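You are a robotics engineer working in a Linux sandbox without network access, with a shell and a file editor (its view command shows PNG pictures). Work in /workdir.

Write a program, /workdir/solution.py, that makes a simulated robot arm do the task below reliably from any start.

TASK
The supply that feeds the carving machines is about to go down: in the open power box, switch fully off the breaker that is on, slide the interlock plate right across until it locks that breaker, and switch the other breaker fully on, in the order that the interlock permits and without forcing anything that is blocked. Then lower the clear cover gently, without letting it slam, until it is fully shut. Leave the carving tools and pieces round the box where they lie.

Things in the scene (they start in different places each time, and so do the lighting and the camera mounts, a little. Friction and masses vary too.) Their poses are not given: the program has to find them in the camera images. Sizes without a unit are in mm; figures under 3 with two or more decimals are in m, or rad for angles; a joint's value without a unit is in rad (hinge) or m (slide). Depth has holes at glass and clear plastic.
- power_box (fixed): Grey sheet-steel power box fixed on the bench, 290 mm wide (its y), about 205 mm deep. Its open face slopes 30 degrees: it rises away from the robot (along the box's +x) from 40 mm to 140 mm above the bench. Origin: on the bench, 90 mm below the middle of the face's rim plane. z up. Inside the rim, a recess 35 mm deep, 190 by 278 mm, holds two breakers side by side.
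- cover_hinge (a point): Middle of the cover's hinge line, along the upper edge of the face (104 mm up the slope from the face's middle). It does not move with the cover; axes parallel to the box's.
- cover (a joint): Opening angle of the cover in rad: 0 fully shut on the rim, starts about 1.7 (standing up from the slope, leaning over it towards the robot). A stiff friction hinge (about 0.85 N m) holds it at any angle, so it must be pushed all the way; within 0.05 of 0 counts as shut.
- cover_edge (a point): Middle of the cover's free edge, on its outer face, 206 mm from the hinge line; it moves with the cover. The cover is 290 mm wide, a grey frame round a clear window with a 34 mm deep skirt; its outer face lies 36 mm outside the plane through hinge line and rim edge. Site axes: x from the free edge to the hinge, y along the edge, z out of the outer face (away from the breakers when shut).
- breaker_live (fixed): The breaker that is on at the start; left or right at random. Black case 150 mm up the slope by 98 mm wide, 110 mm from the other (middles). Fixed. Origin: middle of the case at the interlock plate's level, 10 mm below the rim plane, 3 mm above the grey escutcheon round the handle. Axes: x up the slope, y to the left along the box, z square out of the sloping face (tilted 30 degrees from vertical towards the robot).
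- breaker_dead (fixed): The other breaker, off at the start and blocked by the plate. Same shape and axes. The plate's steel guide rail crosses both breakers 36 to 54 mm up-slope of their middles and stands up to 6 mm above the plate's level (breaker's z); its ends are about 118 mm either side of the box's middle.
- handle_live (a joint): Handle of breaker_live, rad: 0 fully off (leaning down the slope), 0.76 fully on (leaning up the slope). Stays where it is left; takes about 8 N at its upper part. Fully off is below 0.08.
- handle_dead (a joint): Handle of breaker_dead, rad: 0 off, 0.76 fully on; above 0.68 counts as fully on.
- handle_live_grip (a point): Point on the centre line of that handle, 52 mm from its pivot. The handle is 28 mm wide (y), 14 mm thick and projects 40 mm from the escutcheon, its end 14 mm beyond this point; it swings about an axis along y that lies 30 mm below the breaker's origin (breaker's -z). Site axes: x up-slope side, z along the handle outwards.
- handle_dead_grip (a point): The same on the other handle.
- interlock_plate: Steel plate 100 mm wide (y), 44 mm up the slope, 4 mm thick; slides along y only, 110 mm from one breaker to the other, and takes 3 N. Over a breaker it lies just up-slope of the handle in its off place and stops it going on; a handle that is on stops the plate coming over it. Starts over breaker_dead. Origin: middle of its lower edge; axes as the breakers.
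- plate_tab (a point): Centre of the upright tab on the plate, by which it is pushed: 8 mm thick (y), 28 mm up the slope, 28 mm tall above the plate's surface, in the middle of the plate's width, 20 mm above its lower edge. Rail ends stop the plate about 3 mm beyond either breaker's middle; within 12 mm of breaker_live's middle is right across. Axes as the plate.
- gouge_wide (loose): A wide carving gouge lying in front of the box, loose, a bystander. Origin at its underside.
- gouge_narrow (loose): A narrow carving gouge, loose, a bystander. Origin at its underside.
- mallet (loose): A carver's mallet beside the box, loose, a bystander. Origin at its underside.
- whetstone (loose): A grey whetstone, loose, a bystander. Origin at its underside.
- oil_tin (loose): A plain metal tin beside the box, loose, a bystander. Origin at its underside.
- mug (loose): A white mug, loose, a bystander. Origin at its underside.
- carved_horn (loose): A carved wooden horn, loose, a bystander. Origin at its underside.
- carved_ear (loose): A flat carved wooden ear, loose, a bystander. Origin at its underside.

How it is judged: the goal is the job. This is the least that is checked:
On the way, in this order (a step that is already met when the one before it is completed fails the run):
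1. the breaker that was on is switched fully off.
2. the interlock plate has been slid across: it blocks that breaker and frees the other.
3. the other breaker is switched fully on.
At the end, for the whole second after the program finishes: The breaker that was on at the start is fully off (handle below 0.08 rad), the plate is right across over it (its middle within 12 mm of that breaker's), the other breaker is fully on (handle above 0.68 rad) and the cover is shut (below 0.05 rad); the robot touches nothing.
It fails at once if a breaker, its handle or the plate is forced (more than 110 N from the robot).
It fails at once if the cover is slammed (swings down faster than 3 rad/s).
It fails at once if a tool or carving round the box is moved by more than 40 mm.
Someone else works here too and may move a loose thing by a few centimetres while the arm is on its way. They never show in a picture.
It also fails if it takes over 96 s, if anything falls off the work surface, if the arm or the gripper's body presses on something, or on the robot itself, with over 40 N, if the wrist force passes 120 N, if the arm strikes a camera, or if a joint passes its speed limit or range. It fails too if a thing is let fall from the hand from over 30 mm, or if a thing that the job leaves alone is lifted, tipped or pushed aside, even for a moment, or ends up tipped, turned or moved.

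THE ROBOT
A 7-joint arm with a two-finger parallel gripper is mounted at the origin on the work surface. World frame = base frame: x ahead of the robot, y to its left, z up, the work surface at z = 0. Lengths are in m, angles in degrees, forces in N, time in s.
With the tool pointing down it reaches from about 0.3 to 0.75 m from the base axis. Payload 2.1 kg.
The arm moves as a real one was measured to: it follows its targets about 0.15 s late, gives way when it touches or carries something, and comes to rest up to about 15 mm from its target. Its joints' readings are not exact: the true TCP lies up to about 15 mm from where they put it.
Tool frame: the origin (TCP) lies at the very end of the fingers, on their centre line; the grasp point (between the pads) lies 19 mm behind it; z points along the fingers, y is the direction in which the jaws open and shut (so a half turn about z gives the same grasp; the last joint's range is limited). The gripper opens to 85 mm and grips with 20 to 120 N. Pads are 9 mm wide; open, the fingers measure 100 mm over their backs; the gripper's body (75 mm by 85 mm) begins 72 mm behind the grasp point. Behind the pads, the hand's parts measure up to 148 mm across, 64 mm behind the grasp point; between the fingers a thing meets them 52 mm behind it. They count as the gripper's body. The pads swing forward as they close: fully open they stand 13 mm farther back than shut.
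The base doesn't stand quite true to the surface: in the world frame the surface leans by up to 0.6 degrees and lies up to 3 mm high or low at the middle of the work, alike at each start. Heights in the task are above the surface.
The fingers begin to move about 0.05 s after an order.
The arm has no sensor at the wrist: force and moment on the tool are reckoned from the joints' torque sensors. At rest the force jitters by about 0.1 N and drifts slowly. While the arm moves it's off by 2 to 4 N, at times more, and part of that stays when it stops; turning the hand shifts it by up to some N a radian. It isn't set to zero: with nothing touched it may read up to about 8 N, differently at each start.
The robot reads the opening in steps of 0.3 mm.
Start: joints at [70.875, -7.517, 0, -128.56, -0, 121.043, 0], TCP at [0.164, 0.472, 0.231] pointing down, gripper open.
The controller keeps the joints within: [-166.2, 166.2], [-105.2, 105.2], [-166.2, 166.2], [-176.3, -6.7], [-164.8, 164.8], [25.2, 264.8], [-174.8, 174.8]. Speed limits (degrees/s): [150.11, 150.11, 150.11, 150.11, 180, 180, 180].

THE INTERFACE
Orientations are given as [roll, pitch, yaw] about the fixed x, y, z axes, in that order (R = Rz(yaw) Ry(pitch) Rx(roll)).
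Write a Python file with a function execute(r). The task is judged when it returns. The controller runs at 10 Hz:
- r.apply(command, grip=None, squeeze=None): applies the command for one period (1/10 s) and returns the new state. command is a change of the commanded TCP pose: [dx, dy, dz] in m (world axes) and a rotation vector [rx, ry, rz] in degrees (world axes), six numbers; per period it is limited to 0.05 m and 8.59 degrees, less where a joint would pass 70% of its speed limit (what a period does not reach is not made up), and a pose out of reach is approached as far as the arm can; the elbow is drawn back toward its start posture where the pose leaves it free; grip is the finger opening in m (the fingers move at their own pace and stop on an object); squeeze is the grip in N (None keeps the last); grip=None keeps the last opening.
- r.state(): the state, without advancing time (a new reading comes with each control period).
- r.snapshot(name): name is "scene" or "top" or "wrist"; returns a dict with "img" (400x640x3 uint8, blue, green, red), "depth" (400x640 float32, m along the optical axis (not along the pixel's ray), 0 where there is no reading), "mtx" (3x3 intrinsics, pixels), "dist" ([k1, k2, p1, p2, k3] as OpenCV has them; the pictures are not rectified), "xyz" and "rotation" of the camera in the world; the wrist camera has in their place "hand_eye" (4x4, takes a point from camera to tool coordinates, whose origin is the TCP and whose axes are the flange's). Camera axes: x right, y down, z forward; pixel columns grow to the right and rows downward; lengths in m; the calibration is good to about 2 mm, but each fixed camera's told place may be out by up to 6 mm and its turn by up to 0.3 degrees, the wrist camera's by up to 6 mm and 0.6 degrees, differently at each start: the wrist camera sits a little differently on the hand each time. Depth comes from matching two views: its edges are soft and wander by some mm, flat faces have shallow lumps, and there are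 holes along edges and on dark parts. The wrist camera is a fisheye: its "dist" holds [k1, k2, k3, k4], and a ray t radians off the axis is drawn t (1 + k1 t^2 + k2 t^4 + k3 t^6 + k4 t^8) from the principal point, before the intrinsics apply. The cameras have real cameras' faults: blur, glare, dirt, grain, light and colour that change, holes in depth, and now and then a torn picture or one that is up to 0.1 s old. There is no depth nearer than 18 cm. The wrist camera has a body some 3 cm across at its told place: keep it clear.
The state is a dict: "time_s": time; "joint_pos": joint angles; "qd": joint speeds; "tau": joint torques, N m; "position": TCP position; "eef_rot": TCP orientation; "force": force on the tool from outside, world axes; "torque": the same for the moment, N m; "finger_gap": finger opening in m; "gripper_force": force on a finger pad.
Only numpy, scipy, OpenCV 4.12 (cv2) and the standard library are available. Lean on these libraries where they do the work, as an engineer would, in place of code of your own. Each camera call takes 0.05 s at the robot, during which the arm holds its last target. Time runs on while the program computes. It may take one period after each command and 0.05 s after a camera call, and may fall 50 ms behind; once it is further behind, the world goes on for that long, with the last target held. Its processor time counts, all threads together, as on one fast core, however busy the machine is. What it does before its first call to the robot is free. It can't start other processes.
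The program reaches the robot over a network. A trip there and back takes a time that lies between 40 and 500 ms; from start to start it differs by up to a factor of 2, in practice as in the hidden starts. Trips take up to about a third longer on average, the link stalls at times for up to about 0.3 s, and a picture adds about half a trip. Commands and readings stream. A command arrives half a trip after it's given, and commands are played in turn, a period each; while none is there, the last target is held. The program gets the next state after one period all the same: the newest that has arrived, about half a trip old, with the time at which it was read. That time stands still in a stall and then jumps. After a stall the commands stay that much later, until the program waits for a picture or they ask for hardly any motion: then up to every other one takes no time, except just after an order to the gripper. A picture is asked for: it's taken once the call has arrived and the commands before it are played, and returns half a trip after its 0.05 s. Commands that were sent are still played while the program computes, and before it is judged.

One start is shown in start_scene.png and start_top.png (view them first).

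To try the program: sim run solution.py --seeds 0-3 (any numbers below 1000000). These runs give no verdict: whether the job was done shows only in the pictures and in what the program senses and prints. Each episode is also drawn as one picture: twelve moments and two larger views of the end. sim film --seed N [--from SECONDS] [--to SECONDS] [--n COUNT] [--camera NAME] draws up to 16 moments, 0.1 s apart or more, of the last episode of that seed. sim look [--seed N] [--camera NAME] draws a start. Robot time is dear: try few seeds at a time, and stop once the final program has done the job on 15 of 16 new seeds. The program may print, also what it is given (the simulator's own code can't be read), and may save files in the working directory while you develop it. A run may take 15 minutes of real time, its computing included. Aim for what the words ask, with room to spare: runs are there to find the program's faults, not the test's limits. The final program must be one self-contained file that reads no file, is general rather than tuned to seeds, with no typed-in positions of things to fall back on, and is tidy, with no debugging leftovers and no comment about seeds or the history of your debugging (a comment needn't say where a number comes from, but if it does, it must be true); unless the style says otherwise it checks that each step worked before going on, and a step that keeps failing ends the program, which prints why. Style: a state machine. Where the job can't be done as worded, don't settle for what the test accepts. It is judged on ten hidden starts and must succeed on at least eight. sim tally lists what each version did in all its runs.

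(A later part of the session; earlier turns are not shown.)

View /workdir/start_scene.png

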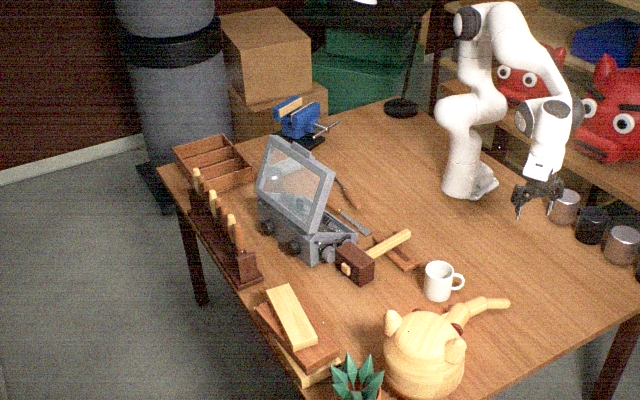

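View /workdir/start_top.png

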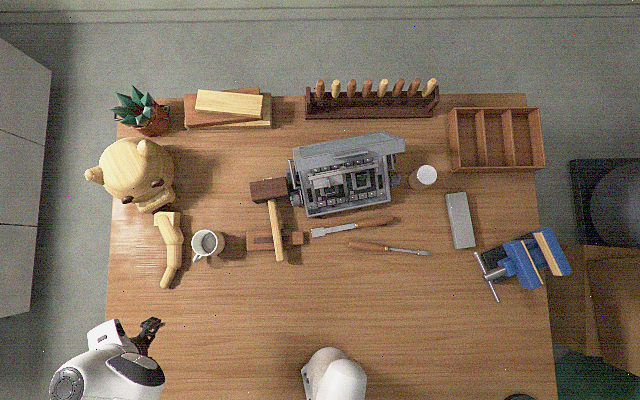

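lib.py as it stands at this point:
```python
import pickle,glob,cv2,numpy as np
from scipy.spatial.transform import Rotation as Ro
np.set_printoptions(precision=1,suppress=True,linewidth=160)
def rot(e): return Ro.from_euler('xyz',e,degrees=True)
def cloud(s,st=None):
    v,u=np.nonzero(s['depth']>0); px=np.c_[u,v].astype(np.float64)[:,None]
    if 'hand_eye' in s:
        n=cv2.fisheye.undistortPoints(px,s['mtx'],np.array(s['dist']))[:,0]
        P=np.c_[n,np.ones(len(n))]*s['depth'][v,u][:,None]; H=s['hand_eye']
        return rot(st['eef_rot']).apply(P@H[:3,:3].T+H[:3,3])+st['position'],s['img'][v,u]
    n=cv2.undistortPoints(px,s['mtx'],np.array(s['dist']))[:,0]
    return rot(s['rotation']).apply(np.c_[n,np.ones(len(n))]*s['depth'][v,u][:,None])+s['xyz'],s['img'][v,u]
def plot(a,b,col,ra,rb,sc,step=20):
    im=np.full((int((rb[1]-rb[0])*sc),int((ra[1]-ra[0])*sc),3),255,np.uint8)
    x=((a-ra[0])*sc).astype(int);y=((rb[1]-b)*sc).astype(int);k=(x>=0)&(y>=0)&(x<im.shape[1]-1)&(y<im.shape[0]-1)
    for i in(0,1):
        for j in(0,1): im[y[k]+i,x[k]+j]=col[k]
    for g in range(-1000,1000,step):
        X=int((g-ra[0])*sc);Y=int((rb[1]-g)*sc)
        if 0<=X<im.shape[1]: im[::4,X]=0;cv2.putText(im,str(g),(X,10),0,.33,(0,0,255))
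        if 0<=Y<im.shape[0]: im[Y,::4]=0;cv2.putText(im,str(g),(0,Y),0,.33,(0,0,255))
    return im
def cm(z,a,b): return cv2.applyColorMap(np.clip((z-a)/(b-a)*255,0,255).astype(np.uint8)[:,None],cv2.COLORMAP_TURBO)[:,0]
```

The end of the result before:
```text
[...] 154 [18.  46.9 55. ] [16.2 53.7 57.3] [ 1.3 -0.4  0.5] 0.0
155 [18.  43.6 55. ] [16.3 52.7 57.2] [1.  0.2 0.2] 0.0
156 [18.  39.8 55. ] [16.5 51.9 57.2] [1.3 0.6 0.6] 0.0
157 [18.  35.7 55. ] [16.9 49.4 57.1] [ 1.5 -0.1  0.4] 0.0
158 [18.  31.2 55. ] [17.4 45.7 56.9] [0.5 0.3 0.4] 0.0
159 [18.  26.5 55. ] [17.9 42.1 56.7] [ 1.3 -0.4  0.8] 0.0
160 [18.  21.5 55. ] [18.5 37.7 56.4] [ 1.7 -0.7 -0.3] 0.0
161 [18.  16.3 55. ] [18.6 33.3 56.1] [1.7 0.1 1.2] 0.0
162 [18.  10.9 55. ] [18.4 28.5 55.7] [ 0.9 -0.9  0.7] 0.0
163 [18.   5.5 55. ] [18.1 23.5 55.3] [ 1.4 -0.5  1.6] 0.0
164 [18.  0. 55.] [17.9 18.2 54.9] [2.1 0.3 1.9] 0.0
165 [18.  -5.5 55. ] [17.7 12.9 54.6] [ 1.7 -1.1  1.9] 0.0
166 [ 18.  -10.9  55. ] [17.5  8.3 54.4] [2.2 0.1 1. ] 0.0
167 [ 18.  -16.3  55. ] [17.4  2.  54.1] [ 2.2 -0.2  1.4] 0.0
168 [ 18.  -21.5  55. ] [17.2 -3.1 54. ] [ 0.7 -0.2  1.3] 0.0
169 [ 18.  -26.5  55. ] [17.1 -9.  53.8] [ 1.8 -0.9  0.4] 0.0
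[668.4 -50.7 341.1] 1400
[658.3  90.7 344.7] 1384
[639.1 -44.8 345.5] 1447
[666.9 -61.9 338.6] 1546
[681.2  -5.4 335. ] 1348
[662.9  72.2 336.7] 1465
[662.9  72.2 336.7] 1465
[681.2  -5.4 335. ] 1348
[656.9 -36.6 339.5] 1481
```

```bash
cd /workdir; cat > solution.py <<'E'
"""Change over the two breakers in the power box and shut its cover.

The shut fingers serve as one pushing finger. The top camera finds the box
roughly, the wrist camera fits a model of the panel, and a light touch on the
guide rail settles its height. Every push ends on force and is then checked in
a new wrist picture.

Lengths are in mm and angles in rad. The panel frame (u, y, n) has its origin
midway between the breakers at the plate's level: u runs up the slope, y to the
left, n out of the face.
"""
from dataclasses import dataclass
from enum import Enum, auto

import cv2
import numpy as np
from scipy import ndimage
from scipy.optimize import least_squares
from scipy.spatial.transform import Rotation

U, Y, N = np.eye(3)

# The box
SLOPE = np.radians(30)
PANEL_HEIGHT = 75.0               # panel origin above the bench
BREAKER_Y = 55.0
RAIL_U, RAIL_TOP = 45.0, 6.0
TAB_U = 20.0
HANDLE_PIVOT_N, HANDLE_LENGTH, HANDLE_ON = -30.0, 66.0, 0.76
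HINGE = np.array([116.0, 0.0, 10.0])
COVER_LENGTH, COVER_WIDTH, COVER_DEPTH, COVER_OPEN = 206.0, 290.0, 36.0, 1.7

# What counts as done, as seen by the wrist camera
HANDLE_TOLERANCE = 0.07
PLATE_TOLERANCE = 6.0
COVER_TOLERANCE = 0.035

# The finger
FINGER_HALF_X, FINGER_HALF_Y = 4.5, 7.5
FINGER_RANGE = 195.0              # wrist depth nearer than this is the finger itself
PANEL_PITCH = np.radians(6)       # leaning back keeps the wrist clear of the open cover
COVER_PITCH = np.radians(-10)     # steep enough to hook the cover, slanted enough to reach it

# Places of the fingertip
SURVEY_POINT = np.array([30.0, 0.0, 90.0])
HOVER_N, LOOK_N, PUSH_N = 50.0, 68.0, 14.0
HANDLE_START_U, HANDLE_END_U = 47.0, -6.0      # for switching off; mirrored for on
COVER_PUSH_RADIUS, COVER_CLEAR_RADIUS = 178.0, 255.0

# Forces in N at which a motion ends
TOUCH_FORCE, BUMP_FORCE = 6.0, 14.0
HANDLE_FORCE, PLATE_FORCE, COVER_FORCE = 20.0, 12.0, 14.0

PERIOD = 0.1
MAX_TRIES = 3
TIME_LIMIT = 90.0


class StepFailed(Exception):
    """A step did not have the result it should have."""


# ---------------------------------------------------------------- geometry

@dataclass
class Frame:
    """A rigid frame, given in its parent."""
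    rotation: Rotation
    origin: np.ndarray

    def to_parent(self, points):
        return self.rotation.apply(points) + self.origin

    def from_parent(self, points):
        return self.rotation.apply(points - self.origin, inverse=True)


def pitched(angle):
    """The turn about y that tips n towards +u."""
    return Rotation.from_rotvec(angle * Y)


def blocks(*extents):
    """Blocks (u0, u1, y0, y1, n0, n1) as their centres and half sizes."""
    ends = np.array(extents, float).reshape(-1, 3, 2)
    return ends.mean(axis=2), (ends[..., 1] - ends[..., 0]) / 2


def distance(points, shape):
    """Signed distance from each point to a union of blocks."""
    centres, halves = shape
    d = np.abs(points[:, None] - centres) - halves
    return (np.linalg.norm(np.maximum(d, 0), axis=2) + np.minimum(d.max(axis=2), 0)).min(axis=1)


FIXED_PARTS = blocks(
    (-85, 110, -145, 145, -60, -25),                                 # floor of the recess
    (-75, 75, 6, 104, -30, -11), (-75, 75, -104, -6, -30, -11),      # breaker cases
    (36, 54, -118, 118, -2, RAIL_TOP),                               # guide rail
    (-92, 115, 139, 145, -60, 10), (-92, 115, -145, -139, -60, 10),  # rim, sides
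    (-92, -85, -145, 145, 6, 10))                                    # rim, front
FRONT_WALL = blocks((0, 6, -145, 145, -40, 0))
FRONT_WALL_FRAME = Frame(pitched(SLOPE), np.array([-92.0, 0.0, 10.0]))
HANDLE = blocks((-7, 7, -14, 14, 0, HANDLE_LENGTH))
PLATE = blocks((0, 44, -50, 50, -2, 2), (6, 34, -4, 4, 2, 30))
COVER = blocks((-COVER_LENGTH, -190, -145, 145, 2, COVER_DEPTH),
               (-COVER_LENGTH, 0, 129, 145, 2, COVER_DEPTH),
               (-COVER_LENGTH, 0, -145, -129, 2, COVER_DEPTH))


def handle_frame(side, angle):
    return Frame(pitched(angle - HANDLE_ON / 2), np.array([0.0, side * BREAKER_Y, HANDLE_PIVOT_N]))


def plate_frame(y):
    return Frame(Rotation.identity(), y * Y)


def cover_frame(angle):
    return Frame(pitched(angle), HINGE)


def on_cover(angle, radius):
    """Point in the plane of the cover's outer face, at `radius` along it from the hinge."""
    return cover_frame(angle).to_parent(np.array([-radius, 0.0, COVER_DEPTH]))


# -------------------------------------------------------------- perception

def camera_rays(shot, pixels):
    """Rays (x, y, 1) in the camera frame through pixels (column, row)."""
    undistort = cv2.fisheye.undistortPoints if "hand_eye" in shot else cv2.undistortPoints
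    xy = undistort(np.asarray(pixels, float).reshape(-1, 1, 2),
                   np.asarray(shot["mtx"], float), np.asarray(shot["dist"], float))[:, 0]
    return np.c_[xy, np.ones(len(xy))]


def camera_points(shot, nearest, stride=1):
    """Points in the camera frame, and the rows and columns they come from."""
    depth = shot["depth"][::stride, ::stride] * 1000
    rows, cols = np.nonzero(depth > nearest)
    if len(rows) == 0:
        raise StepFailed("the camera gives no depth")
    return camera_rays(shot, np.c_[cols, rows] * stride) * depth[rows, cols, None], rows, cols


def thinned(points, count):
    return points[::max(1, len(points) // count)]


def find_box(shot):
    """Rough panel frame from the top camera: the open cover's free edge is a long, high bar."""
    camera = Frame(Rotation.from_euler("xyz", shot["rotation"], degrees=True),
                   np.asarray(shot["xyz"]) * 1000)
    points, rows, cols = camera_points(shot, 0)
    points = camera.to_parent(points)
    bar = pitched(-SLOPE).apply(
        cover_frame(COVER_OPEN).to_parent(np.array([-COVER_LENGTH, 0.0, COVER_DEPTH / 2])))
    high = np.abs(points[:, 2] - PANEL_HEIGHT - bar[2]) < 30
    points, rows, cols = points[high], rows[high], cols[high]
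    mask = np.zeros(shot["depth"].shape, bool)
    mask[rows, cols] = True
    labels = ndimage.label(ndimage.binary_dilation(mask, iterations=2))[0][rows, cols]
    for label in np.flatnonzero(np.bincount(labels, minlength=1) > 400):
        xy = points[labels == label, :2]
        across = np.linalg.eigh(np.cov(xy.T))[1][:, 0]
        across *= np.sign(across @ xy.mean(axis=0))
        yaw = Rotation.from_euler("z", np.arctan2(across[1], across[0]))
        low, high = np.percentile(yaw.apply(points[labels == label], inverse=True), [2, 98], axis=0)
        if abs(high[1] - low[1] - COVER_WIDTH) < 35 and high[0] - low[0] < 70:
            x, y, _ = (low + high) / 2
            return Frame(yaw * pitched(-SLOPE), yaw.apply([x - bar[0], y, PANEL_HEIGHT]))
    raise StepFailed("the open cover is not seen from above")


def told_camera(shot):
    """The wrist camera's frame in the tool frame, as calibrated."""
    hand_eye = np.asarray(shot["hand_eye"])
    return Frame(Rotation.from_matrix(hand_eye[:3, :3]), hand_eye[:3, 3] * 1000)


def fingertip_shift(shot):
    """Shift of the wrist camera on the hand that explains where the shut fingertip is seen.

    The finger shows as a patch without (far) depth. Its upper right corner is
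    sharp, whereas the stereo shadow hides its left. None if it is not found.
    """
    camera = told_camera(shot)
    corner = np.array([-FINGER_HALF_X, -FINGER_HALF_Y, 0.0])
    expected = camera.from_parent(corner)
    col, row = (np.asarray(shot["mtx"]) @ expected / expected[2])[:2].astype(int)
    reach = 35
    window = shot["depth"][row - reach:row + reach, col - reach:col + reach] * 1000
    labels = ndimage.label(ndimage.binary_opening(window < FINGER_RANGE, np.ones((7, 7))))[0]
    own = labels[-1, reach // 2]
    rows, cols = np.nonzero(labels == own)
    top = rows.min()
    if own == 0 or not 0 < top < 2 * reach - 7:
        return None
    right = cols[rows == top + 2].max()
    seen = camera_rays(shot, [col - reach + right, row - reach + top + 1])[0] * expected[2]
    shift = corner - camera.to_parent(seen)
    return shift if np.linalg.norm(shift) < 13 else None


def fixed_distance(points):
    return np.minimum(distance(points, FIXED_PARTS),
                      distance(FRONT_WALL_FRAME.from_parent(points), FRONT_WALL))


def fit_panel(points, guess, scales):
    """Panel frame that lays the fixed parts on the world points, fitted at ever finer scales."""
    panel = guess
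    for scale in scales:
        local = panel.from_parent(points)
        u, y, n = local.T
        moving = (np.abs(u) < 35) & (np.abs(y) > 4) & (np.abs(y) < 110)
        on_panel = (u > -106) & (u < 70) & (np.abs(y) < 144 + scale) & (np.abs(n) < 45)
        local = thinned(local[on_panel & ~moving], 1200)
        if len(local) < 400:
            raise StepFailed("too little of the panel is seen")

        def change(x):
            return Frame(Rotation.from_rotvec(x[3:] / 100), x[:3])

        fit = least_squares(lambda x: fixed_distance(change(x).from_parent(local)), np.zeros(6),
                            loss="cauchy", f_scale=scale, max_nfev=12, ftol=1e-3)
        step = change(fit.x)
        panel = Frame(panel.rotation * step.rotation, panel.to_parent(step.origin))
    share = np.mean(np.abs(fit.fun) < 3)
    if share < 0.72:
        raise StepFailed(f"the panel's model fits only {share:.0%} of the picture")
    return panel


def fit_part(name, points, shape, frame_at, values):
    """The joint value among `values` that puts the most points on a moving part's surface."""
    points = thinned(points, 800)
    scores = [np.exp(-(distance(frame_at(value).from_parent(points), shape) / 2.5) ** 2).sum()
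              for value in values] if len(points) else [0]
    if max(scores) < 25:
        raise StepFailed(f"the {name} is not seen")
    return values[np.argmax(scores)]


def handle_angle(local, side):
    u, y, n = local.T
    near = (np.abs(u) < 42) & (np.abs(y - side * BREAKER_Y) < 12) & (n > 15) & (n < 42)
    return fit_part("handle", local[near], HANDLE, lambda angle: handle_frame(side, angle),
                    np.arange(-0.1, HANDLE_ON + 0.1, 0.01))


def plate_position(local):
    u, y, n = local.T
    near = (u > 4) & (u < 32) & (np.abs(y) < 110) & (n > -1) & (n < 35)
    return fit_part("plate", local[near], PLATE, plate_frame, np.arange(-65.0, 66.0))


def cover_angle(local):
    radius = np.linalg.norm((local - HINGE)[:, ::2], axis=1)
    near = (radius > 100) & (radius < 220) & (np.abs(local[:, 1]) < 150) & (local[:, 2] > 36)
    return fit_part("cover", local[near], COVER, cover_frame, np.arange(-0.06, 2.0, 0.01))


# ------------------------------------------------------------------ motion

class Arm:
    """Moves the shut fingertip along straight lines in the world.

    Friction leaves the arm short of its commands, so they carry a bias that is
    learnt from the measured position.
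    """
    GAIN = 0.16          # share of the position error added to the bias each period
    MAX_BIAS = 20.0
    LAG = 4              # periods from a command to its effect on the readings
    TURN_SPEED = 0.55    # rad/s

    def __init__(self, robot):
        self.robot = robot
        self._read(robot.state())
        self.target = self.tool.origin.copy()
        self.command = Frame(self.tool.rotation, self.target.copy())
        self.bias = np.zeros(3)

    def _read(self, state):
        self.state = state
        self.tool = Frame(Rotation.from_euler("xyz", state["eef_rot"], degrees=True),
                          np.asarray(state["position"]) * 1000)
        self.force = np.asarray(state["force"])

    def step(self, target, rotation=None):
        """One control period."""
        rotation = self.command.rotation if rotation is None else rotation
        position = target + self.bias
        turn = (rotation * self.command.rotation.inv()).as_rotvec(degrees=True)
        self._read(self.robot.apply(np.r_[(position - self.command.origin) / 1000, turn], grip=0.0))
        self.target, self.command = target, Frame(rotation, position)

    def _correct(self, free=None):
        """Learn from the position error, apart from the lag along the direction `free`."""
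        error = self.target - self.tool.origin
        if free is not None:
            error = error - (error @ free) * free
        self.bias = np.clip(self.bias + self.GAIN * error, -self.MAX_BIAS, self.MAX_BIAS)

    def _check_bump(self, free_force):
        load = np.linalg.norm(self.force - free_force)
        if load > BUMP_FORCE:
            self.target = self.tool.origin.copy()
            raise StepFailed(f"the hand met something on its way ({load:.0f} N)")

    def rest(self):
        """Hold the target until the arm has stopped."""
        for count in range(15):
            before, time_before = self.tool.origin, self.state["time_s"]
            self.step(self.target)
            fresh = self.state["time_s"] - time_before > PERIOD / 2
            if count >= self.LAG - 1 and fresh and np.linalg.norm(self.tool.origin - before) < 0.5:
                break

    def move(self, goal, speed, rotation=None, guarded=True):
        """Send a smooth straight move at a mean `speed` in mm/s; the arm may still be catching up."""
        start, start_rotation, free_force = self.target, self.command.rotation, self.force
        turn = np.zeros(3) if rotation is None else (rotation * start_rotation.inv()).as_rotvec()
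        seconds = max(np.linalg.norm(goal - start) / speed, np.linalg.norm(turn) / self.TURN_SPEED, 0.3)
        for t in np.linspace(0, 1, int(np.ceil(seconds / PERIOD)) + 1)[1:]:
            s = t * t * (3 - 2 * t)
            self.step(start + s * (goal - start), Rotation.from_rotvec(s * turn) * start_rotation)
            if guarded:
                self._check_bump(free_force)

    def settle(self, tolerance):
        """Bring the fingertip to the target."""
        self.rest()
        free_force = self.force
        for _ in range(25):
            if np.linalg.norm(self.target - self.tool.origin) < tolerance:
                return
            self._correct()
            self.step(self.target)
            self._check_bump(free_force)
        miss = np.linalg.norm(self.target - self.tool.origin)
        if miss > 3 * tolerance:
            raise StepFailed(f"the arm stays {miss:.0f} mm from its target")

    def push(self, direction, travel, speed, stop_force, overrun, free_force=None):
        """Advance until something resists with `stop_force`, which is expected after `travel`.

        Creeps near that point and goes at most `overrun` beyond it. Returns
        where the fingertip was stopped, or None if it was not.
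        """
        start = self.target
        free_force = self.force if free_force is None else free_force
        sent = 0.0
        while sent < travel + overrun + 45 and (self.tool.origin - start) @ direction < travel + overrun:
            sent += (speed if sent < travel else 15.0) * PERIOD
            self._correct(free=direction)
            self.step(start + sent * direction)
            load = free_force - self.force
            if load @ direction > stop_force or np.linalg.norm(load) > 2 * stop_force + 5:
                stop = self.tool.origin.copy()
                break
        else:
            stop = None
        reached = (self.tool.origin - start) @ direction
        self.move(start + (reached - 5) * direction, 80, guarded=False)
        return stop

    def snapshot(self, name):
        shot = self.robot.snapshot(name)
        self._read(self.robot.state())
        return shot


# ----------------------------------------------------------- state machine

class State(Enum):
    FIND_BOX = auto()
    CALIBRATE = auto()
    SURVEY = auto()
    TOUCH_RAIL = auto()
    SWITCH_OFF = auto()
    SLIDE_PLATE = auto()
    SWITCH_ON = auto()
    FIND_COVER = auto()
    SHUT_COVER = auto()
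    DONE = auto()


class Changeover:
    """Each state's method does a step, checks it and returns the next state, or raises StepFailed."""

    def __init__(self, robot):
        self.arm = Arm(robot)
        self.panel = None      # panel frame in the world
        self.camera = None     # wrist camera frame in the tool frame
        self.live = None       # side of the breaker that was on: +1 left, -1 right
        self.cover = None      # last measured cover angle

    def run(self):
        steps = {State.FIND_BOX: self.find_box, State.CALIBRATE: self.calibrate,
                 State.SURVEY: self.survey, State.TOUCH_RAIL: self.touch_rail,
                 State.SWITCH_OFF: self.switch_off, State.SLIDE_PLATE: self.slide_plate,
                 State.SWITCH_ON: self.switch_on, State.FIND_COVER: self.find_cover,
                 State.SHUT_COVER: self.shut_cover}
        state, tries = State.FIND_BOX, 0
        while state is not State.DONE:
            try:
                state, tries = steps[state](), 0
            except StepFailed as failure:
                tries += 1
                self.report(f"{state.name} failed (try {tries}): {failure}")
                self.back_out(state)
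                if tries == MAX_TRIES or self.arm.state["time_s"] > TIME_LIMIT:
                    self.report(f"giving up at {state.name}: {failure}")
                    return
        self.report("done: breakers changed over and cover shut")

    # Helpers, all in panel coordinates

    def report(self, text):
        print(f"{self.arm.state['time_s']:5.1f} s  {text}")

    def tip(self):
        return self.panel.from_parent(self.arm.tool.origin)

    def go(self, point, speed=120, pitch=None, guarded=True):
        rotation = None
        if pitch is not None:
            rotation = self.panel.rotation * pitched(-pitch) * Rotation.from_rotvec(np.pi * U)
        self.arm.move(self.panel.to_parent(np.asarray(point, float)), speed, rotation, guarded)

    def lift(self, height):
        u, y, n = self.panel.from_parent(self.arm.target)
        if n < height:
            self.go([u, y, height], 80, guarded=False)

    def back_out(self, state):
        """Free the finger after a failed step."""
        if state in (State.TOUCH_RAIL, State.SWITCH_OFF, State.SLIDE_PLATE, State.SWITCH_ON):
            self.lift(HOVER_N)
        elif state is State.SHUT_COVER:
            self.go(on_cover(self.tip_angle() + 0.1, COVER_CLEAR_RADIUS), guarded=False)
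        self.arm.rest()

    def look(self):
        """World points from the wrist camera, with the arm at rest."""
        shot = self.arm.snapshot("wrist")
        points = camera_points(shot, FINGER_RANGE, stride=2)[0]
        return self.arm.tool.to_parent(self.camera.to_parent(points))

    def measure(self, reading):
        """Result of `reading` on a new wrist picture; a bad picture is taken again."""
        self.arm.rest()
        for _ in range(MAX_TRIES - 1):
            try:
                return reading(self.look())
            except StepFailed:
                continue
        return reading(self.look())

    def read_panel(self, scales=(4, 1.5)):
        """Refit the panel; returns both handles' angles by side, and the plate's y."""
        def reading(points):
            panel = fit_panel(points, self.panel, scales)
            local = panel.from_parent(points)
            return panel, {side: handle_angle(local, side) for side in (1, -1)}, plate_position(local)

        self.panel, handles, plate = self.measure(reading)
        self.report(f"handles left {handles[1]:.2f}, right {handles[-1]:.2f} rad, plate at {plate:.0f} mm")
        return handles, plate

    def read_cover(self):
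        self.cover = self.measure(lambda points: cover_angle(self.panel.from_parent(points)))
        self.report(f"cover at {self.cover:.2f} rad")

    def stroke(self, start, end, speed, stop_force):
        """Lower the finger at `start` (u, y), push to the stop near `end`, withdraw and look."""
        start, end = np.array([*start, PUSH_N]), np.array([*end, PUSH_N])
        self.go([*start[:2], HOVER_N])
        self.arm.settle(2.5)
        self.go(start, 50)
        self.arm.settle(2.5)
        travel = np.linalg.norm(end - start)
        self.arm.push(self.panel.rotation.apply(end - start) / travel, travel, speed, stop_force, 10)
        self.lift(HOVER_N)
        self.go([SURVEY_POINT[0], end[1] / 2, LOOK_N], guarded=False)
        return self.read_panel()

    def tip_angle(self):
        """Cover angle at which the plane of its outer face would pass through the fingertip."""
        u, _, n = self.tip() - HINGE
        return np.arctan2(n, -u) - np.arcsin(COVER_DEPTH / np.hypot(u, n))

    def follow_arc(self, start, end, radius, speed):
        """Yield after each period of a swing about the hinge at `speed` in rad/s."""
        for angle in np.linspace(start, end, int(abs(end - start) / (speed * PERIOD)) + 2)[1:]:
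            self.arm.step(self.panel.to_parent(on_cover(angle, radius)))
            yield

    # States

    def find_box(self):
        self.arm.step(self.arm.target)    # starts the fingers shutting
        self.panel = find_box(self.arm.snapshot("top"))
        self.report(f"box at {self.panel.origin[:2].round()} mm")
        return State.CALIBRATE

    def calibrate(self):
        for _ in range(20):
            if self.arm.state["finger_gap"] < 0.001:
                break
            self.arm.step(self.arm.target)
        else:
            raise StepFailed("the fingers do not shut")
        shots = [self.arm.snapshot("wrist") for _ in range(3)]
        shifts = [shift for shift in map(fingertip_shift, shots) if shift is not None]
        self.camera = told_camera(shots[0])
        if shifts:
            shift = np.median(shifts, axis=0)
            self.camera.origin += shift
            self.report(f"wrist camera shifted by {shift.round(1)} mm")
        else:
            self.report("fingertip not seen: the wrist camera's calibration is used as told")
        return State.SURVEY

    def survey(self):
        if np.linalg.norm(self.tip() - SURVEY_POINT) > 100:
            self.go(SURVEY_POINT + [-40, 0, 60], 200, PANEL_PITCH, guarded=False)
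        self.go(SURVEY_POINT, pitch=PANEL_PITCH, guarded=False)
        handles, plate = self.read_panel(scales=(12, 6, 3, 1.5))
        self.live = max(handles, key=handles.get)
        if handles[self.live] - handles[-self.live] < HANDLE_ON / 2 or plate * self.live > 0:
            raise StepFailed("expected one breaker on and the plate over the other")
        return State.TOUCH_RAIL

    def touch_rail(self):
        """Find the camera's remaining error, which lies along its line of sight to the fingertip."""
        gap = 18.0
        self.go([RAIL_U, 0, RAIL_TOP + gap], 80)
        self.arm.settle(2.5)
        normal = self.panel.rotation.apply(N)
        stop = self.arm.push(-normal, gap, 15, TOUCH_FORCE, 14)
        self.lift(HOVER_N)
        if stop is None:
            raise StepFailed("the rail was not felt")
        error = self.panel.from_parent(stop)[2] - RAIL_TOP
        if abs(error) > 13:
            raise StepFailed(f"the rail was felt {error:.0f} mm from where it is seen")
        sight = self.arm.tool.rotation.apply(self.camera.origin)
        scale = error / (sight @ normal)
        self.panel.origin += scale * sight
        self.camera.origin *= 1 + scale
        self.report(f"rail felt {error:+.1f} mm from where it is seen")
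        return State.SWITCH_OFF

    def switch_off(self):
        y = self.live * BREAKER_Y
        handles, _ = self.stroke((HANDLE_START_U, y), (HANDLE_END_U, y), 30, HANDLE_FORCE)
        if handles[self.live] > HANDLE_TOLERANCE:
            raise StepFailed("the live breaker is not fully off")
        return State.SLIDE_PLATE

    def slide_plate(self):
        behind_tab = 4 + FINGER_HALF_Y
        _, plate = self.stroke((TAB_U, -self.live * (BREAKER_Y + behind_tab + 13)),
                               (TAB_U, self.live * (BREAKER_Y - behind_tab)), 45, PLATE_FORCE)
        if plate * self.live < BREAKER_Y - PLATE_TOLERANCE:
            raise StepFailed("the plate is not right across")
        return State.SWITCH_ON

    def switch_on(self):
        y = -self.live * BREAKER_Y
        handles, _ = self.stroke((-HANDLE_START_U, y), (-HANDLE_END_U, y), 30, HANDLE_FORCE)
        if handles[-self.live] < HANDLE_ON - HANDLE_TOLERANCE:
            raise StepFailed("the other breaker is not fully on")
        return State.FIND_COVER

    def find_cover(self):
        self.arm.bias[:] = 0
        if self.tip()[2] < COVER_LENGTH:
            self.go(on_cover(1.15, COVER_CLEAR_RADIUS), 150, guarded=False)
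        self.go(on_cover(COVER_OPEN + 0.1, COVER_CLEAR_RADIUS), 150, COVER_PITCH)
        self.read_cover()
        return State.SHUT_COVER

    def shut_cover(self):
        """Hook the finger behind the cover, swing it down about the hinge and press it home."""
        behind, nearly_shut = self.cover + 0.13, 0.12
        for _ in self.follow_arc(self.tip_angle(), behind, COVER_CLEAR_RADIUS, 0.5):
            pass
        self.arm.settle(4)
        self.go(on_cover(behind, COVER_PUSH_RADIUS), 70)
        self.arm.settle(3)
        free_force = self.arm.force
        for _ in self.follow_arc(behind, nearly_shut, COVER_PUSH_RADIUS, 0.3):
            if np.linalg.norm(self.arm.force - free_force) > 2 * COVER_FORCE:
                raise StepFailed("the cover is blocked")
        self.arm.push(-self.panel.rotation.apply(N), nearly_shut * COVER_PUSH_RADIUS, 25,
                      COVER_FORCE, 10, free_force)
        self.lift(HINGE[2] + COVER_DEPTH + 80)
        self.read_cover()
        if self.cover > COVER_TOLERANCE:
            raise StepFailed("the cover is not shut")
        return State.DONE


def execute(r):
    Changeover(r).run()
E
cat > t1.py <<'E'
from lib import *
import solution as S,time
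rng=np.random.default_rng(0)
for f in sorted(glob.glob('data/c_*')):
    d=pickle.load(open(f,'rb'))
    for s in d['top']:
        t=time.time();p=S.find_box(s);print(p.origin,p.rotation.as_euler('xyz',degrees=True),round(time.time()-t,2))
for f in sorted(glob.glob('data/w_*')):
    d=pickle.load(open(f,'rb')); g=S.find_box(d['top'])
    for i,(w,st) in enumerate(d['views']):
        P=cloud(w,st)[0]*1000
        pts=S.camera_points(w,195,2)[0]; pts=S.Frame(rot(st['eef_rot']),st['position']*1000).to_parent(S.told_camera(w).to_parent(pts))
        t=time.time()
        try:
            p=S.fit_panel(pts,g,(12,6,3,1.5)); L=p.from_parent(pts)
            print(i,S.fingertip_shift(w) if i>1 else '',g.from_parent(p.origin),(g.rotation.inv()*p.rotation).as_rotvec(degrees=True),[round(float(S.handle_angle(L,s)),2) for s in(1,-1)],S.plate_position(L),round(time.time()-t,2))
        except S.StepFailed as e: print(i,e)
        if i==2:
            for k in range(12):
                g2=S.Frame(p.rotation*Ro.from_rotvec(rng.uniform(-.04,.04,3)),p.to_parent(rng.uniform(-22,22,3)))
                try: q=S.fit_panel(pts,g2,(12,6,3,1.5)); print('    ',p.from_parent(g2.origin),p.from_parent(q.origin))
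                except S.StepFailed as e: print('    ',p.from_parent(g2.origin),e)
E
OMP_NUM_THREADS=1 python3 t1.py
```

```text
[640.6 -61.6  75. ] [  0.  -30.   12.5] 0.07
[639.8 -62.3  75. ] [  0.  -30.   12.5] 0.05
[640.8 -61.8  75. ] [  0.  -30.   12.7] 0.05
[628.5  90.   75. ] [ -0.  -30.    1.8] 0.05
[628.5  90.1  75. ] [  0.  -30.    1.8] 0.05
[629.6  90.   75. ] [  0.  -30.    1.8] 0.05
[611.1 -41.3  75. ] [  0.  -30.  -13.7] 0.05
[611.2 -42.   75. ] [ -0. -30. -14.] 0.05
[611.5 -40.7  75. ] [ -0.  -30.  -14.1] 0.04
[638.2 -50.9  75. ] [  0.  -30.  -16.8] 0.05
[639.1 -49.5  75. ] [  0.  -30.  -16.9] 0.05
[638.2 -51.1  75. ] [  0.  -30.  -16.6] 0.05
[653.2   5.4  75. ] [  0.  -30.  -14.7] 0.05
[652.8   4.2  75. ] [  0.  -30.  -14.4] 0.05
[652.7   6.1  75. ] [ -0.  -30.  -14.9] 0.05
[633.7  77.5  75. ] [ -0.  -30.   -7.9] 0.06
[633.6  78.3  75. ] [  0.  -30.   -7.9] 0.05
[633.8  78.4  75. ] [  0.  -30.   -7.7] 0.05
0  [11.   2.4  1.1] [ 0.2 -0.3  0.9] [0.8, 0.06] -56.0 0.09
1  [9.8 2.9 0.9] [ 0.3 -0.3  0.9] [0.79, 0.04] -55.0 0.08
2 [ 3.3  1.3 -0.9] [9.9 2.7 1. ] [ 0.3 -0.2  0.8] [0.78, 0.05] -55.0 0.08
     [-21.3  13.8  18.2] the panel's model fits only 44% of the picture
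     [ 19.1  13.9 -21.9] [5.8 0.  0.1]
     [-14.3  16.    1.8] [-0.   0.2 -0.1]
     [-16.5   7.5   6.5] [-0.1  0.1 -0. ]
     [21.2  8.2  6.6] [5.7 0.3 0.1]
     [ 9.7  1.1 -8.3] [5.6 0.2 0.3]
     [-6.3  3.1 -7.8] [ 0.   0.1 -0. ]
     [ 17.2 -12.    5.4] [ 0.   0.1 -0. ]
     [-11.5  16.6 -19.4] [-0.1  0.2 -0. ]
     [ 13.  -11.9 -19.7] [5.7 0.1 0.1]
     [ 3.5 -8.9  7.6] [6.  0.1 0.1]
     [-17.4   5.7  18.8] [-0.1  0.1 -0.1]
3 [ 2.5  1.3 -0.7] [10.2  3.1  0.7] [ 0.3 -0.2  0.8] [0.77, 0.04] -55.0 0.08
4 the handle is not seen
5 [ 2.5 -5.8 -0.7] [9.2 3.7 0.7] [ 0.4 -0.2  0.9] [0.78, 0.05] -55.0 0.07
6 None [8.8 3.2 1. ] [ 0.3 -0.   0.8] [0.78, 0.03] -57.0 0.07
0  [4.9 0.2 3.8] [-0.1 -0.6  1.2] [0.04, 0.81] 56.0 0.07
1  [3.7 0.8 3.7] [ 0.  -0.4  1.1] [0.03, 0.81] 55.0 0.07
2 [-0.6  0.9  0.2] [3.9 0.9 3.6] [-0.  -0.4  1.3] [0.04, 0.81] 56.0 0.07
     [-3.3  5.3 21.8] the panel's model fits only 46% of the picture
     [-0.1  1.3 12.6] [ 5.4 -0.1  0.2]
     [ 19.  -16.9  10.1] the panel's model fits only 45% of the picture
     [16.  21.2 20.1] the panel's model fits only 46% of the picture
     [ 14.2  -0.9 -11.8] [ 5.4 -0.3  0.3]
     [ 1.7 -2.5 19. ] [ 5.4 -0.3  0.2]
     [-20.8   9.6 -21.3] [-0.1 -0.2  0. ]
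     [-19.1  15.  -19.1] [-0.  -0.3 -0. ]
     [  2.7 -10.6 -11.4] [ 2.3  0.1 -0.1]
     [-9.3  3.8  2.4] [-0.1 -0.2  0. ]
     [-3.8 14.   5.6] [-0.  -0.1 -0.1]
     [  4.1  15.3 -15.6] [ 5.4 -0.1  0.2]
3 [ 0.3 -0.9 -0.1] [5.5 0.5 3.6] [-0.  -0.4  1. ] [0.02, 0.79] 57.0 0.07
4 the handle is not seen
5 None [4.  1.4 3.7] [ 0.1 -0.3  1.2] [0.03, 0.81] 54.0 0.07
6 [ 0.3  0.4 -0.1] [1.8 1.2 3.6] [-0.  -0.5  1.2] [0.03, 0.81] 56.0 0.07
0  [ 7.4 -0.5 14. ] [-0.5 -0.7  1. ] [0.79, 0.04] -56.0 0.08
1  [ 6.8  0.2 13.4] [-0.5 -0.2  0.9] [0.78, 0.04] -55.0 0.08
2 [-4.5  2.7  1.3] [ 7.   0.2 13.3] [-0.5 -0.2  1. ] [0.77, 0.04] -56.0 0.08
     [14.2 -3.7 14.5] the panel's model fits only 47% of the picture
     [  6.7 -10.    8.9] [ 5.5 -0.2  0.4]
     [-19.4  -5.2  -3.1] [-0.1 -0.1 -0. ]
     [ -8.4 -10.1  16. ] the panel's model fits only 45% of the picture
     [ 21.8  -8.1 -14. ] the panel's model fits only 70% of the picture
     [20.2 18.7 10.9] the panel's model fits only 46% of the picture
     [  7.5   9.4 -14.6] [ 5.4 -0.   0.3]
     [  3.4 -13.5   1.1] [-0.1 -0.2  0.2]
     [  3.1 -21.7  12. ] the panel's model fits only 52% of the picture
     [-13.7   7.6 -13.4] [-0.2 -0.2  0.2]
     [-18.8  -0.   10.7] [-0.1 -0.1  0.1]
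     [  9.9 -18.1  -4.6] [ 5.5 -0.   0.2]
3 [-4.5  2.7  1.3] [ 8.   0.7 13.5] [-0.5 -0.4  0.7] [0.76, 0.04] -55.0 0.08
4 the handle is not seen
5 [-4.5  2.7  1.3] [ 6.3  1.6 13.4] [-0.3 -0.3  1. ] [0.78, 0.04] -55.0 0.07
6 None [ 6.1 -0.7 13. ] [-0.5 -0.2  0.9] [0.77, 0.06] -55.0 0.06
```

```bash
cd /workdir; python3 - <<'E'
s=open('solution.py').read()
a=s.index('FIXED_PARTS = blocks(');b=s.index('HANDLE = blocks')
s=s[:a]+'''# Thin walls are given by their visible sides alone, so that a fit cannot settle on the hidden ones.
FIXED_PARTS = blocks(
    (-87, 105, -139, 139, -25, -25),                                 # floor of the recess
    (-75, 75, 6, 104, -60, -11), (-75, 75, -104, -6, -60, -11),      # breaker cases
    (36, 54, -118, 118, RAIL_TOP, RAIL_TOP),                         # guide rail
    (-87, 105, 139, 139, -25, 10), (-87, 105, -139, -139, -25, 10),  # side walls
    (-94, -87, -145, 145, 10, 10))                                   # front of the rim
FRONT_WALL = blocks((0, 0, -145, 145, -40, 0))
FRONT_WALL_FRAME = Frame(pitched(SLOPE), np.array([-94.0, 0.0, 10.0]))
'''+s[b:]
s=s.replace("HINGE = np.array([116.0","HINGE = np.array([114.0")
a=s.index('def fit_panel');b=s.index('        def change(x)')
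s=s[:a]+'''def search_panel(points, guess):
    """The shift of a rough panel frame, on a coarse grid, that best suits the world points."""
    local = guess.from_parent(points)
    local = thinned(local[(np.abs(local - [-20, 0, 0]) < [95, 150, 55]).all(axis=1)], 400)
    shifts = np.mgrid[-24:25:8, -24:25:8, -24:25:6].reshape(3, -1).T
    scores = [np.exp(-(fixed_distance(local - shift) / 5) ** 2).sum() for shift in shifts]
    return Frame(guess.rotation, guess.to_parent(shifts[np.argmax(scores)]))


def fit_panel(points, guess):
    """Panel frame that lays the fixed parts on the world points, fitted at ever finer scales."""
    panel = guess
    for scale in (5, 2.5, 1.5):
        local = panel.from_parent(points)
        u, y, n = local.T
        moving = (np.abs(u) < 35) & (np.abs(y) > 4) & (np.abs(y) < 110)
        on_panel = (u > -108) & (u < 70) & (np.abs(y) < 142 + scale) & (np.abs(n) < 45)
        local = thinned(local[on_panel & ~moving], 1200)
        if len(local) < 400:
            raise StepFailed("too little of the panel is seen")

'''+s[b:]
s=s.replace("def read_panel(self, scales=(4, 1.5)):","def read_panel(self, rough=False):").replace("fit_panel(points, self.panel, scales)","fit_panel(points, search_panel(points, self.panel) if rough else self.panel)").replace("scales=(12, 6, 3, 1.5)","rough=True")
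s=s.replace("    share = np.mean(np.abs(fit.fun) < 3)\n","    share = np.mean(np.abs(fit.fun) < 3)\n")
open('solution.py','w').write(s)
t=open('t1.py').read().replace("S.fit_panel(pts,g,(12,6,3,1.5))","S.fit_panel(pts,S.search_panel(pts,g))").replace("S.fit_panel(pts,g2,(12,6,3,1.5))","S.fit_panel(pts,S.search_panel(pts,g2))").replace("sorted(glob.glob('data/c_*'))","[]")
open('t1.py','w').write(t)
E
OMP_NUM_THREADS=1 python3 t1.py
```

```text
0  [17.   2.4  2.3] [ 0.2 -0.8  0.9] [0.67, -0.06] -56.0 0.24
1  [15.8  2.9  2.1] [ 0.3 -0.8  0.9] [0.66, -0.07] -55.0 0.21
2 [ 3.3  1.3 -0.9] [15.7  2.9  2.1] [ 0.3 -0.9  0.9] [0.67, -0.06] -55.0 0.21
     [-21.3  13.8  18.2] [ 0.2 -0.1 -0.1]
     [ 19.1  13.9 -21.9] [ 0.  -0.1  0. ]
     [-14.3  16.    1.8] [ 0.2 -0.2 -0.1]
     [-16.5   7.5   6.5] [ 0.1  0.1 -0.1]
     [21.2  8.2  6.6] [ 0.1 -0.1 -0.1]
     [ 9.7  1.1 -8.3] [-0.1 -0.1  0. ]
     [-6.3  3.1 -7.8] [ 0.  -0.1 -0. ]
     [ 17.2 -12.    5.4] [ 0.1 -0.3  0.1]
     [-11.5  16.6 -19.4] [ 0.1 -0.  -0.1]
     [ 13.  -11.9 -19.7] [0.1 0.  0.1]
     [ 3.5 -8.9  7.6] [ 0.1 -0.3  0.1]
     [-17.4   5.7  18.8] [-0.  -0.2 -0. ]
3 [ 2.5  1.3 -0.7] [14.   3.3  1.8] [ 0.3 -0.7  1.4] [0.7, -0.05] -56.0 0.24
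4 the handle is not seen
5 [ 2.5 -5.8 -0.7] [15.   3.8  1.9] [ 0.4 -0.7  0.8] [0.67, -0.06] -56.0 0.22
6 None [14.4  3.1  2.1] [ 0.3 -0.7  0.9] [0.66, -0.07] -57.0 0.22
0  [10.8  0.4  4.9] [-0.1 -1.1  1.3] [-0.08, 0.69] 56.0 0.24
1  [9.5 1.1 4.7] [-0.  -0.9  1.3] [-0.07, 0.69] 55.0 0.26
2 [-0.6  0.9  0.2] [9.5 1.  4.7] [-0.  -1.1  1.3] [-0.07, 0.7] 55.0 0.26
     [-3.3  5.3 21.8] [-0.1 -0.2  0.1]
     [-0.1  1.3 12.6] [-0.1 -0.2  0.1]
     [ 19.  -16.9  10.1] [-0.1 -0.1  0.1]
     [16.  21.2 20.1] [ 0.  -0.2  0.1]
     [ 14.2  -0.9 -11.8] [-0.  -0.2  0.1]
     [ 1.7 -2.5 19. ] [-0.1 -0.1  0. ]
     [-20.8   9.6 -21.3] [ 0.  -0.2  0. ]
     [-19.1  15.  -19.1] [ 0.  -0.1  0. ]
     [  2.7 -10.6 -11.4] [ 0.1 -0.2  0. ]
     [-9.3  3.8  2.4] [ 0.  -0.1  0. ]
     [-3.8 14.   5.6] [ 0.1 -0.2  0. ]
     [  4.1  15.3 -15.6] [-0. -0. -0.]
3 [ 0.3 -0.9 -0.1] [6.5 0.6 4.6] [ 0.1 -0.6  1.3] [-0.01, 0.75] 56.0 0.23
4 the handle is not seen
5 None [9.6 1.6 4.9] [ 0.1 -1.   1.1] [-0.07, 0.7] 56.0 0.22
6 [ 0.3  0.4 -0.1] [7.5 1.2 4.8] [ 0.1 -0.9  1.2] [-0.08, 0.7] 56.0 0.21
0  [13.4 -0.6 15.1] [-0.6 -1.1  0.9] [0.66, -0.07] -56.0 0.23
1  [12.8  0.2 14.4] [-0.4 -0.7  0.9] [0.65, -0.07] -55.0 0.24
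2 [-4.5  2.7  1.3] [12.5 -0.1 14.5] [-0.4 -0.9  1. ] [0.66, -0.06] -55.0 0.24
     [14.2 -3.7 14.5] [ 0.1  0.3 -0. ]
     [  6.7 -10.    8.9] [-0.   0.2  0.1]
     [-19.4  -5.2  -3.1] [-0.   0.3  0.1]
     [ -8.4 -10.1  16. ] [-0.   0.2  0. ]
     [ 21.8  -8.1 -14. ] [0.  0.2 0. ]
     [20.2 18.7 10.9] [0.1 0.3 0.2]
     [  7.5   9.4 -14.6] [0.1 0.3 0.1]
     [  3.4 -13.5   1.1] [0.1 0.3 0.2]
     [  3.1 -21.7  12. ] [0.1 0.4 0. ]
     [-13.7   7.6 -13.4] [0.1 0.2 0.1]
     [-18.8  -0.   10.7] [0.1 0.2 0.2]
     [  9.9 -18.1  -4.6] [0.  0.2 0.1]
3 [-4.5  2.7  1.3] [10.2  0.9 14.5] [-0.4 -0.7  1.4] [0.71, -0.03] -55.0 0.24
4 the handle is not seen
5 [-4.5  2.7  1.3] [12.1  1.6 14.7] [-0.3 -1.   0.9] [0.66, -0.06] -55.0 0.22
6 None [11.8 -0.7 14.3] [-0.5 -1.   1. ] [0.66, -0.06] -57.0 0.21
```

```bash
cd /workdir; sed -i 's/(-94, -87, -145, 145, 10, 10))  /(-89, -83, -145, 145, 10, 10))  /; s/np.array(\[-94.0/np.array([-89.0/; s/(-87, 105/(-83, 110/g; s/HINGE = np.array(\[114.0/HINGE = np.array([118.0/' solution.py; OMP_NUM_THREADS=1 python3 t1.py | grep -v '^   '
cat > v6.py <<'E'
from lib import *
import solution as S
ims=[]
for f in sorted(glob.glob('data/w_*')):
    d=pickle.load(open(f,'rb')); g=S.find_box(d['top']); w,st=d['views'][1]
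    P=cloud(w,st)[0]*1000; p=S.fit_panel(P[::4],S.search_panel(P[::4],g)); Q=p.from_parent(P); print(np.mean(abs(S.fixed_distance(Q[(abs(Q[:,0]+70)<35)&(abs(Q[:,1])<140)]))<3))
    k=(abs(abs(Q[:,1])-55)<10)|(abs(Q[:,1])<20); q=Q[k]; im=plot(q[:,0],q[:,2],cm(q[:,1],-60,60),(-130,150),(-40,45),5,10)
    for a in(0,.76):
        c=S.handle_frame(1,a).to_parent(np.array([[-7,0,20],[-7,0,66],[7,0,66],[7,0,20.]]))
        cv2.polylines(im,[np.c_[(c[:,0]+130)*5,(45-c[:,2])*5].astype(np.int32)],False,(255,0,255))
    ims.append(im)
cv2.imwrite('z.png',np.vstack(ims))
E
python3 v6.py
```

View /workdir/z.png

```text
0  [15.9  2.3  0.4] [ 0.2 -0.5  0.9] [0.74, -0.0] -56.0 0.2
1  [14.5  2.9  0.1] [ 0.3 -0.5  0.9] [0.74, -0.01] -55.0 0.21
2 [ 3.3  1.3 -0.9] [14.3  2.8  0.2] [ 0.2 -0.7  0.9] [0.74, 0.01] -55.0 0.2
3 [ 2.5  1.3 -0.7] [14.1  3.2 -0.3] [ 0.3 -0.4  0.9] [0.74, 0.01] -55.0 0.2
4 the handle is not seen
5 [ 2.5 -5.8 -0.7] [13.7  3.8 -0.2] [ 0.5 -0.6  0.8] [0.74, 0.01] -55.0 0.18
6 None [13.1  3.2  0.1] [ 0.3 -0.5  0.8] [0.73, -0.01] -54.0 0.19
0  [9.4 0.2 2.9] [-0.1 -0.9  1.4] [-0.01, 0.77] 56.0 0.18
1  [8.2 0.8 2.7] [-0.  -0.7  1.3] [-0.01, 0.76] 55.0 0.18
2 [-0.6  0.9  0.2] [8.4 0.6 2.8] [ 0.  -0.8  1.2] [-0.01, 0.76] 56.0 0.19
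3 [ 0.3 -0.9 -0.1] [6.9 0.5 2.7] [ 0.1 -0.5  1.4] [0.03, 0.79] 56.0 0.22
4 the handle is not seen
5 None [8.5 1.3 2.8] [ 0.1 -0.5  1.3] [-0.01, 0.76] 56.0 0.21
6 [ 0.3  0.4 -0.1] [6.2 1.1 2.7] [ 0.1 -0.7  1.2] [-0.01, 0.77] 56.0 0.21
0  [12.2 -0.8 13.1] [-0.5 -0.9  0.9] [0.73, -0.01] -55.0 0.2
1  [11.5  0.3 12.5] [-0.5 -0.5  0.9] [0.72, -0.0] -56.0 0.2
2 [-4.5  2.7  1.3] [11.5  0.1 12.5] [-0.4 -0.5  1. ] [0.72, -0.0] -55.0 0.2
3 [-4.5  2.7  1.3] [10.8  0.8 12.5] [-0.3 -0.6  1.2] [0.75, 0.01] -55.0 0.2
4 the handle is not seen
5 [-4.5  2.7  1.3] [10.9  1.6 12.6] [-0.3 -0.7  1. ] [0.73, -0.0] -55.0 0.21
6 None [10.7 -0.6 12.2] [-0.5 -0.5  0.9] [0.73, -0.0] -54.0 0.2
0.9248475053438299
0.9176042928855808
0.9188915251894682
```

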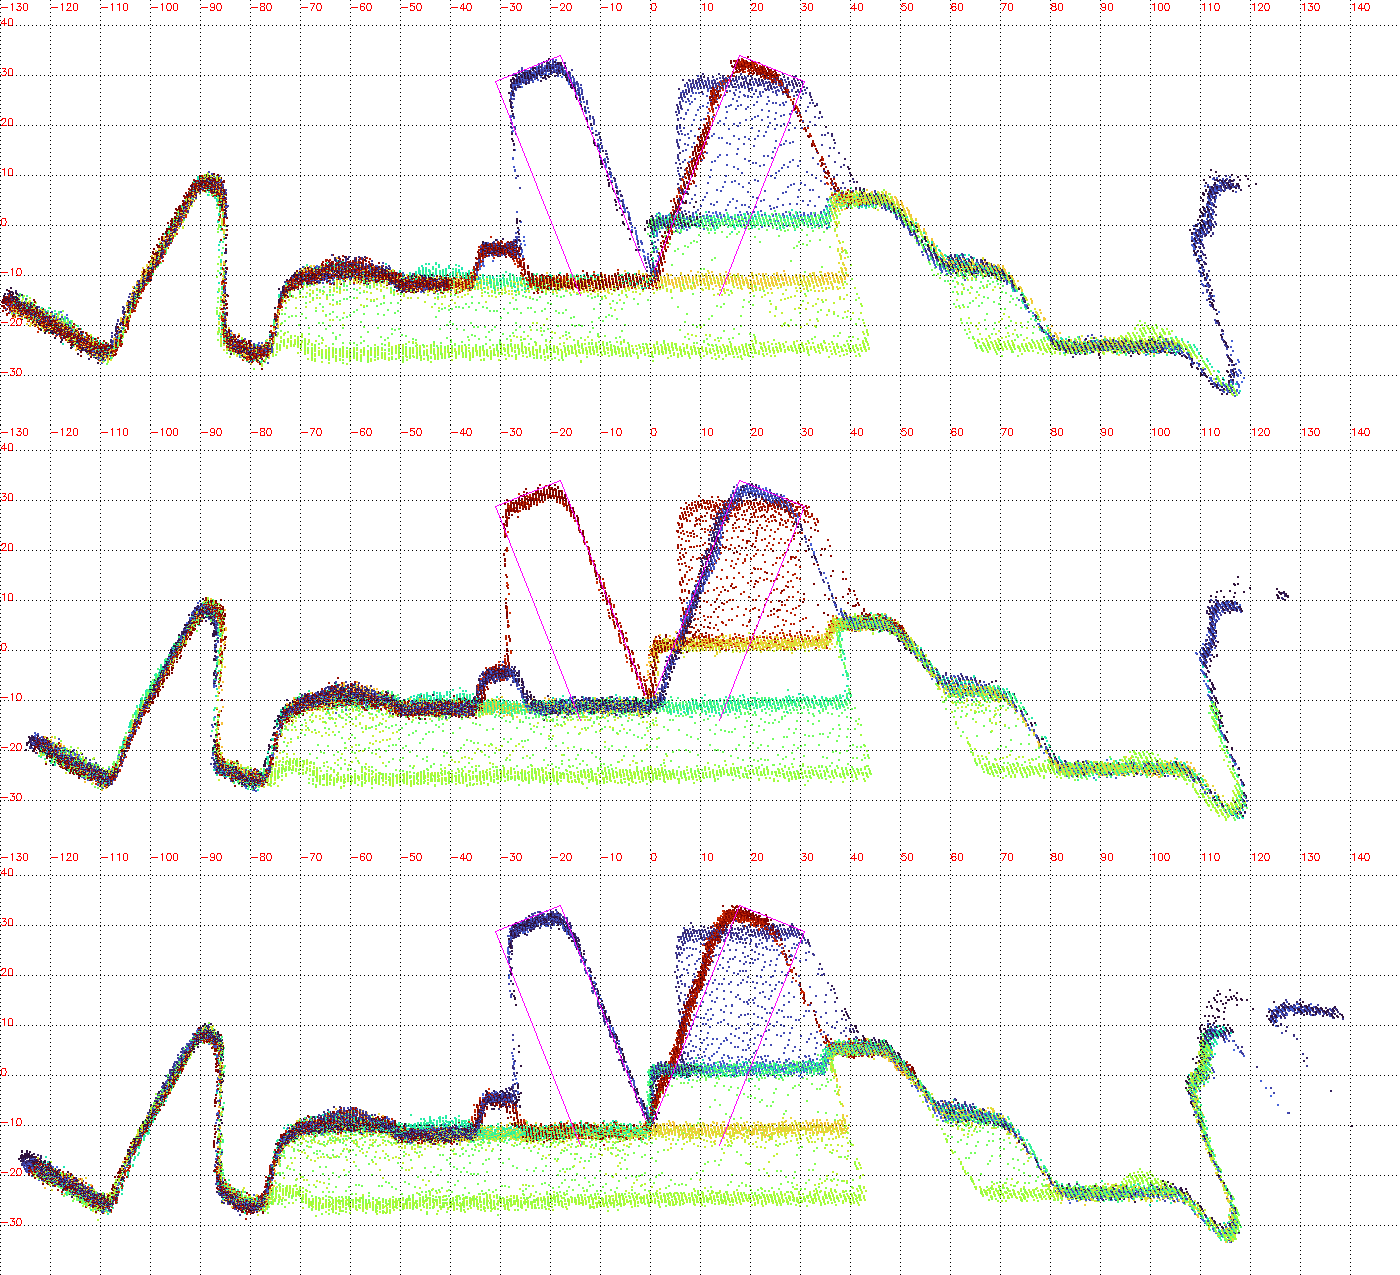

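```bash
cd /workdir; sed -i 's/HINGE = np.array(\[118.0/HINGE = np.array([117.0/' solution.py; cat > wrap.txt <<'E'


def execute(r):
    import pickle, time
    log = {'steps': [], 'shots': []}
    class R:
        def state(s): return r.state()
        def apply(s, c, **k):
            st = r.apply(c, **k); a = job.arm
            log['steps'].append((st, a.target.copy(), a.bias.copy(), None if job.panel is None else (job.panel.rotation.as_matrix(), job.panel.origin.copy()))); return st
        def snapshot(s, n):
            x = r.snapshot(n); log['shots'].append((n, x, r.state(), None if job.camera is None else job.camera.origin.copy(), None if job.panel is None else (job.panel.rotation.as_matrix(), job.panel.origin.copy()))); return x
    job = Changeover(R())
    try: job.run()
    finally:
        name = 'data/r_%d.pkl' % (time.time_ns() % 10**14); print(name)
        pickle.dump(log, open(name, 'wb'))
E
cat > dump.py <<'E'
from lib import *
import sys
d=pickle.load(open(sys.argv[1],'rb'));a,b=float(sys.argv[2]),float(sys.argv[3]);k=int(sys.argv[4]) if len(sys.argv)>4 else 1
for st,t,bi,p in d['steps'][::k]:
    if p and a<=st['time_s']<=b: print('%.1f'%st['time_s'],(t-p[1])@p[0],(st['position']*1000-p[1])@p[0],'b',bi@p[0],'F',st['force']@p[0])
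E
cat solution.py wrap.txt > dev.py; sim run dev.py --seeds 4
```

```text
seed 4: ran (62.73 s, 0.12 s of it while the program computed)
  peaks (forces smoothed over 0.04 s; joint_speed as a share of its limit): {'wrist_N': 43.04, 'joint_speed': 0.69}
  printed:
      0.2 s  box at [652.   5.] mm
      1.2 s  wrist camera shifted by [  0.8 -11.1  -0.2] mm
      6.0 s  handles left -0.01, right 0.76 rad, plate at 55 mm
     10.5 s  rail felt +3.2 mm from where it is seen
     23.2 s  handles left -0.00, right -0.00 rad, plate at 55 mm
     33.7 s  handles left -0.01, right -0.01 rad, plate at -59 mm
     44.3 s  handles left 0.79, right 0.72 rad, plate at -58 mm
     47.9 s  cover at 1.74 rad
     51.4 s  SHUT_COVER failed (try 1): the arm stays 15 mm from its target
     56.1 s  SHUT_COVER failed (try 2): the arm stays 16 mm from its target
     60.4 s  SHUT_COVER failed (try 3): the arm stays 16 mm from its target
     61.3 s  giving up at SHUT_COVER: the arm stays 16 mm from its target
    data/r_15347515998960.pkl
seed 4 drawn, picture: /workdir/pics/film_10_4.png
1 run
```

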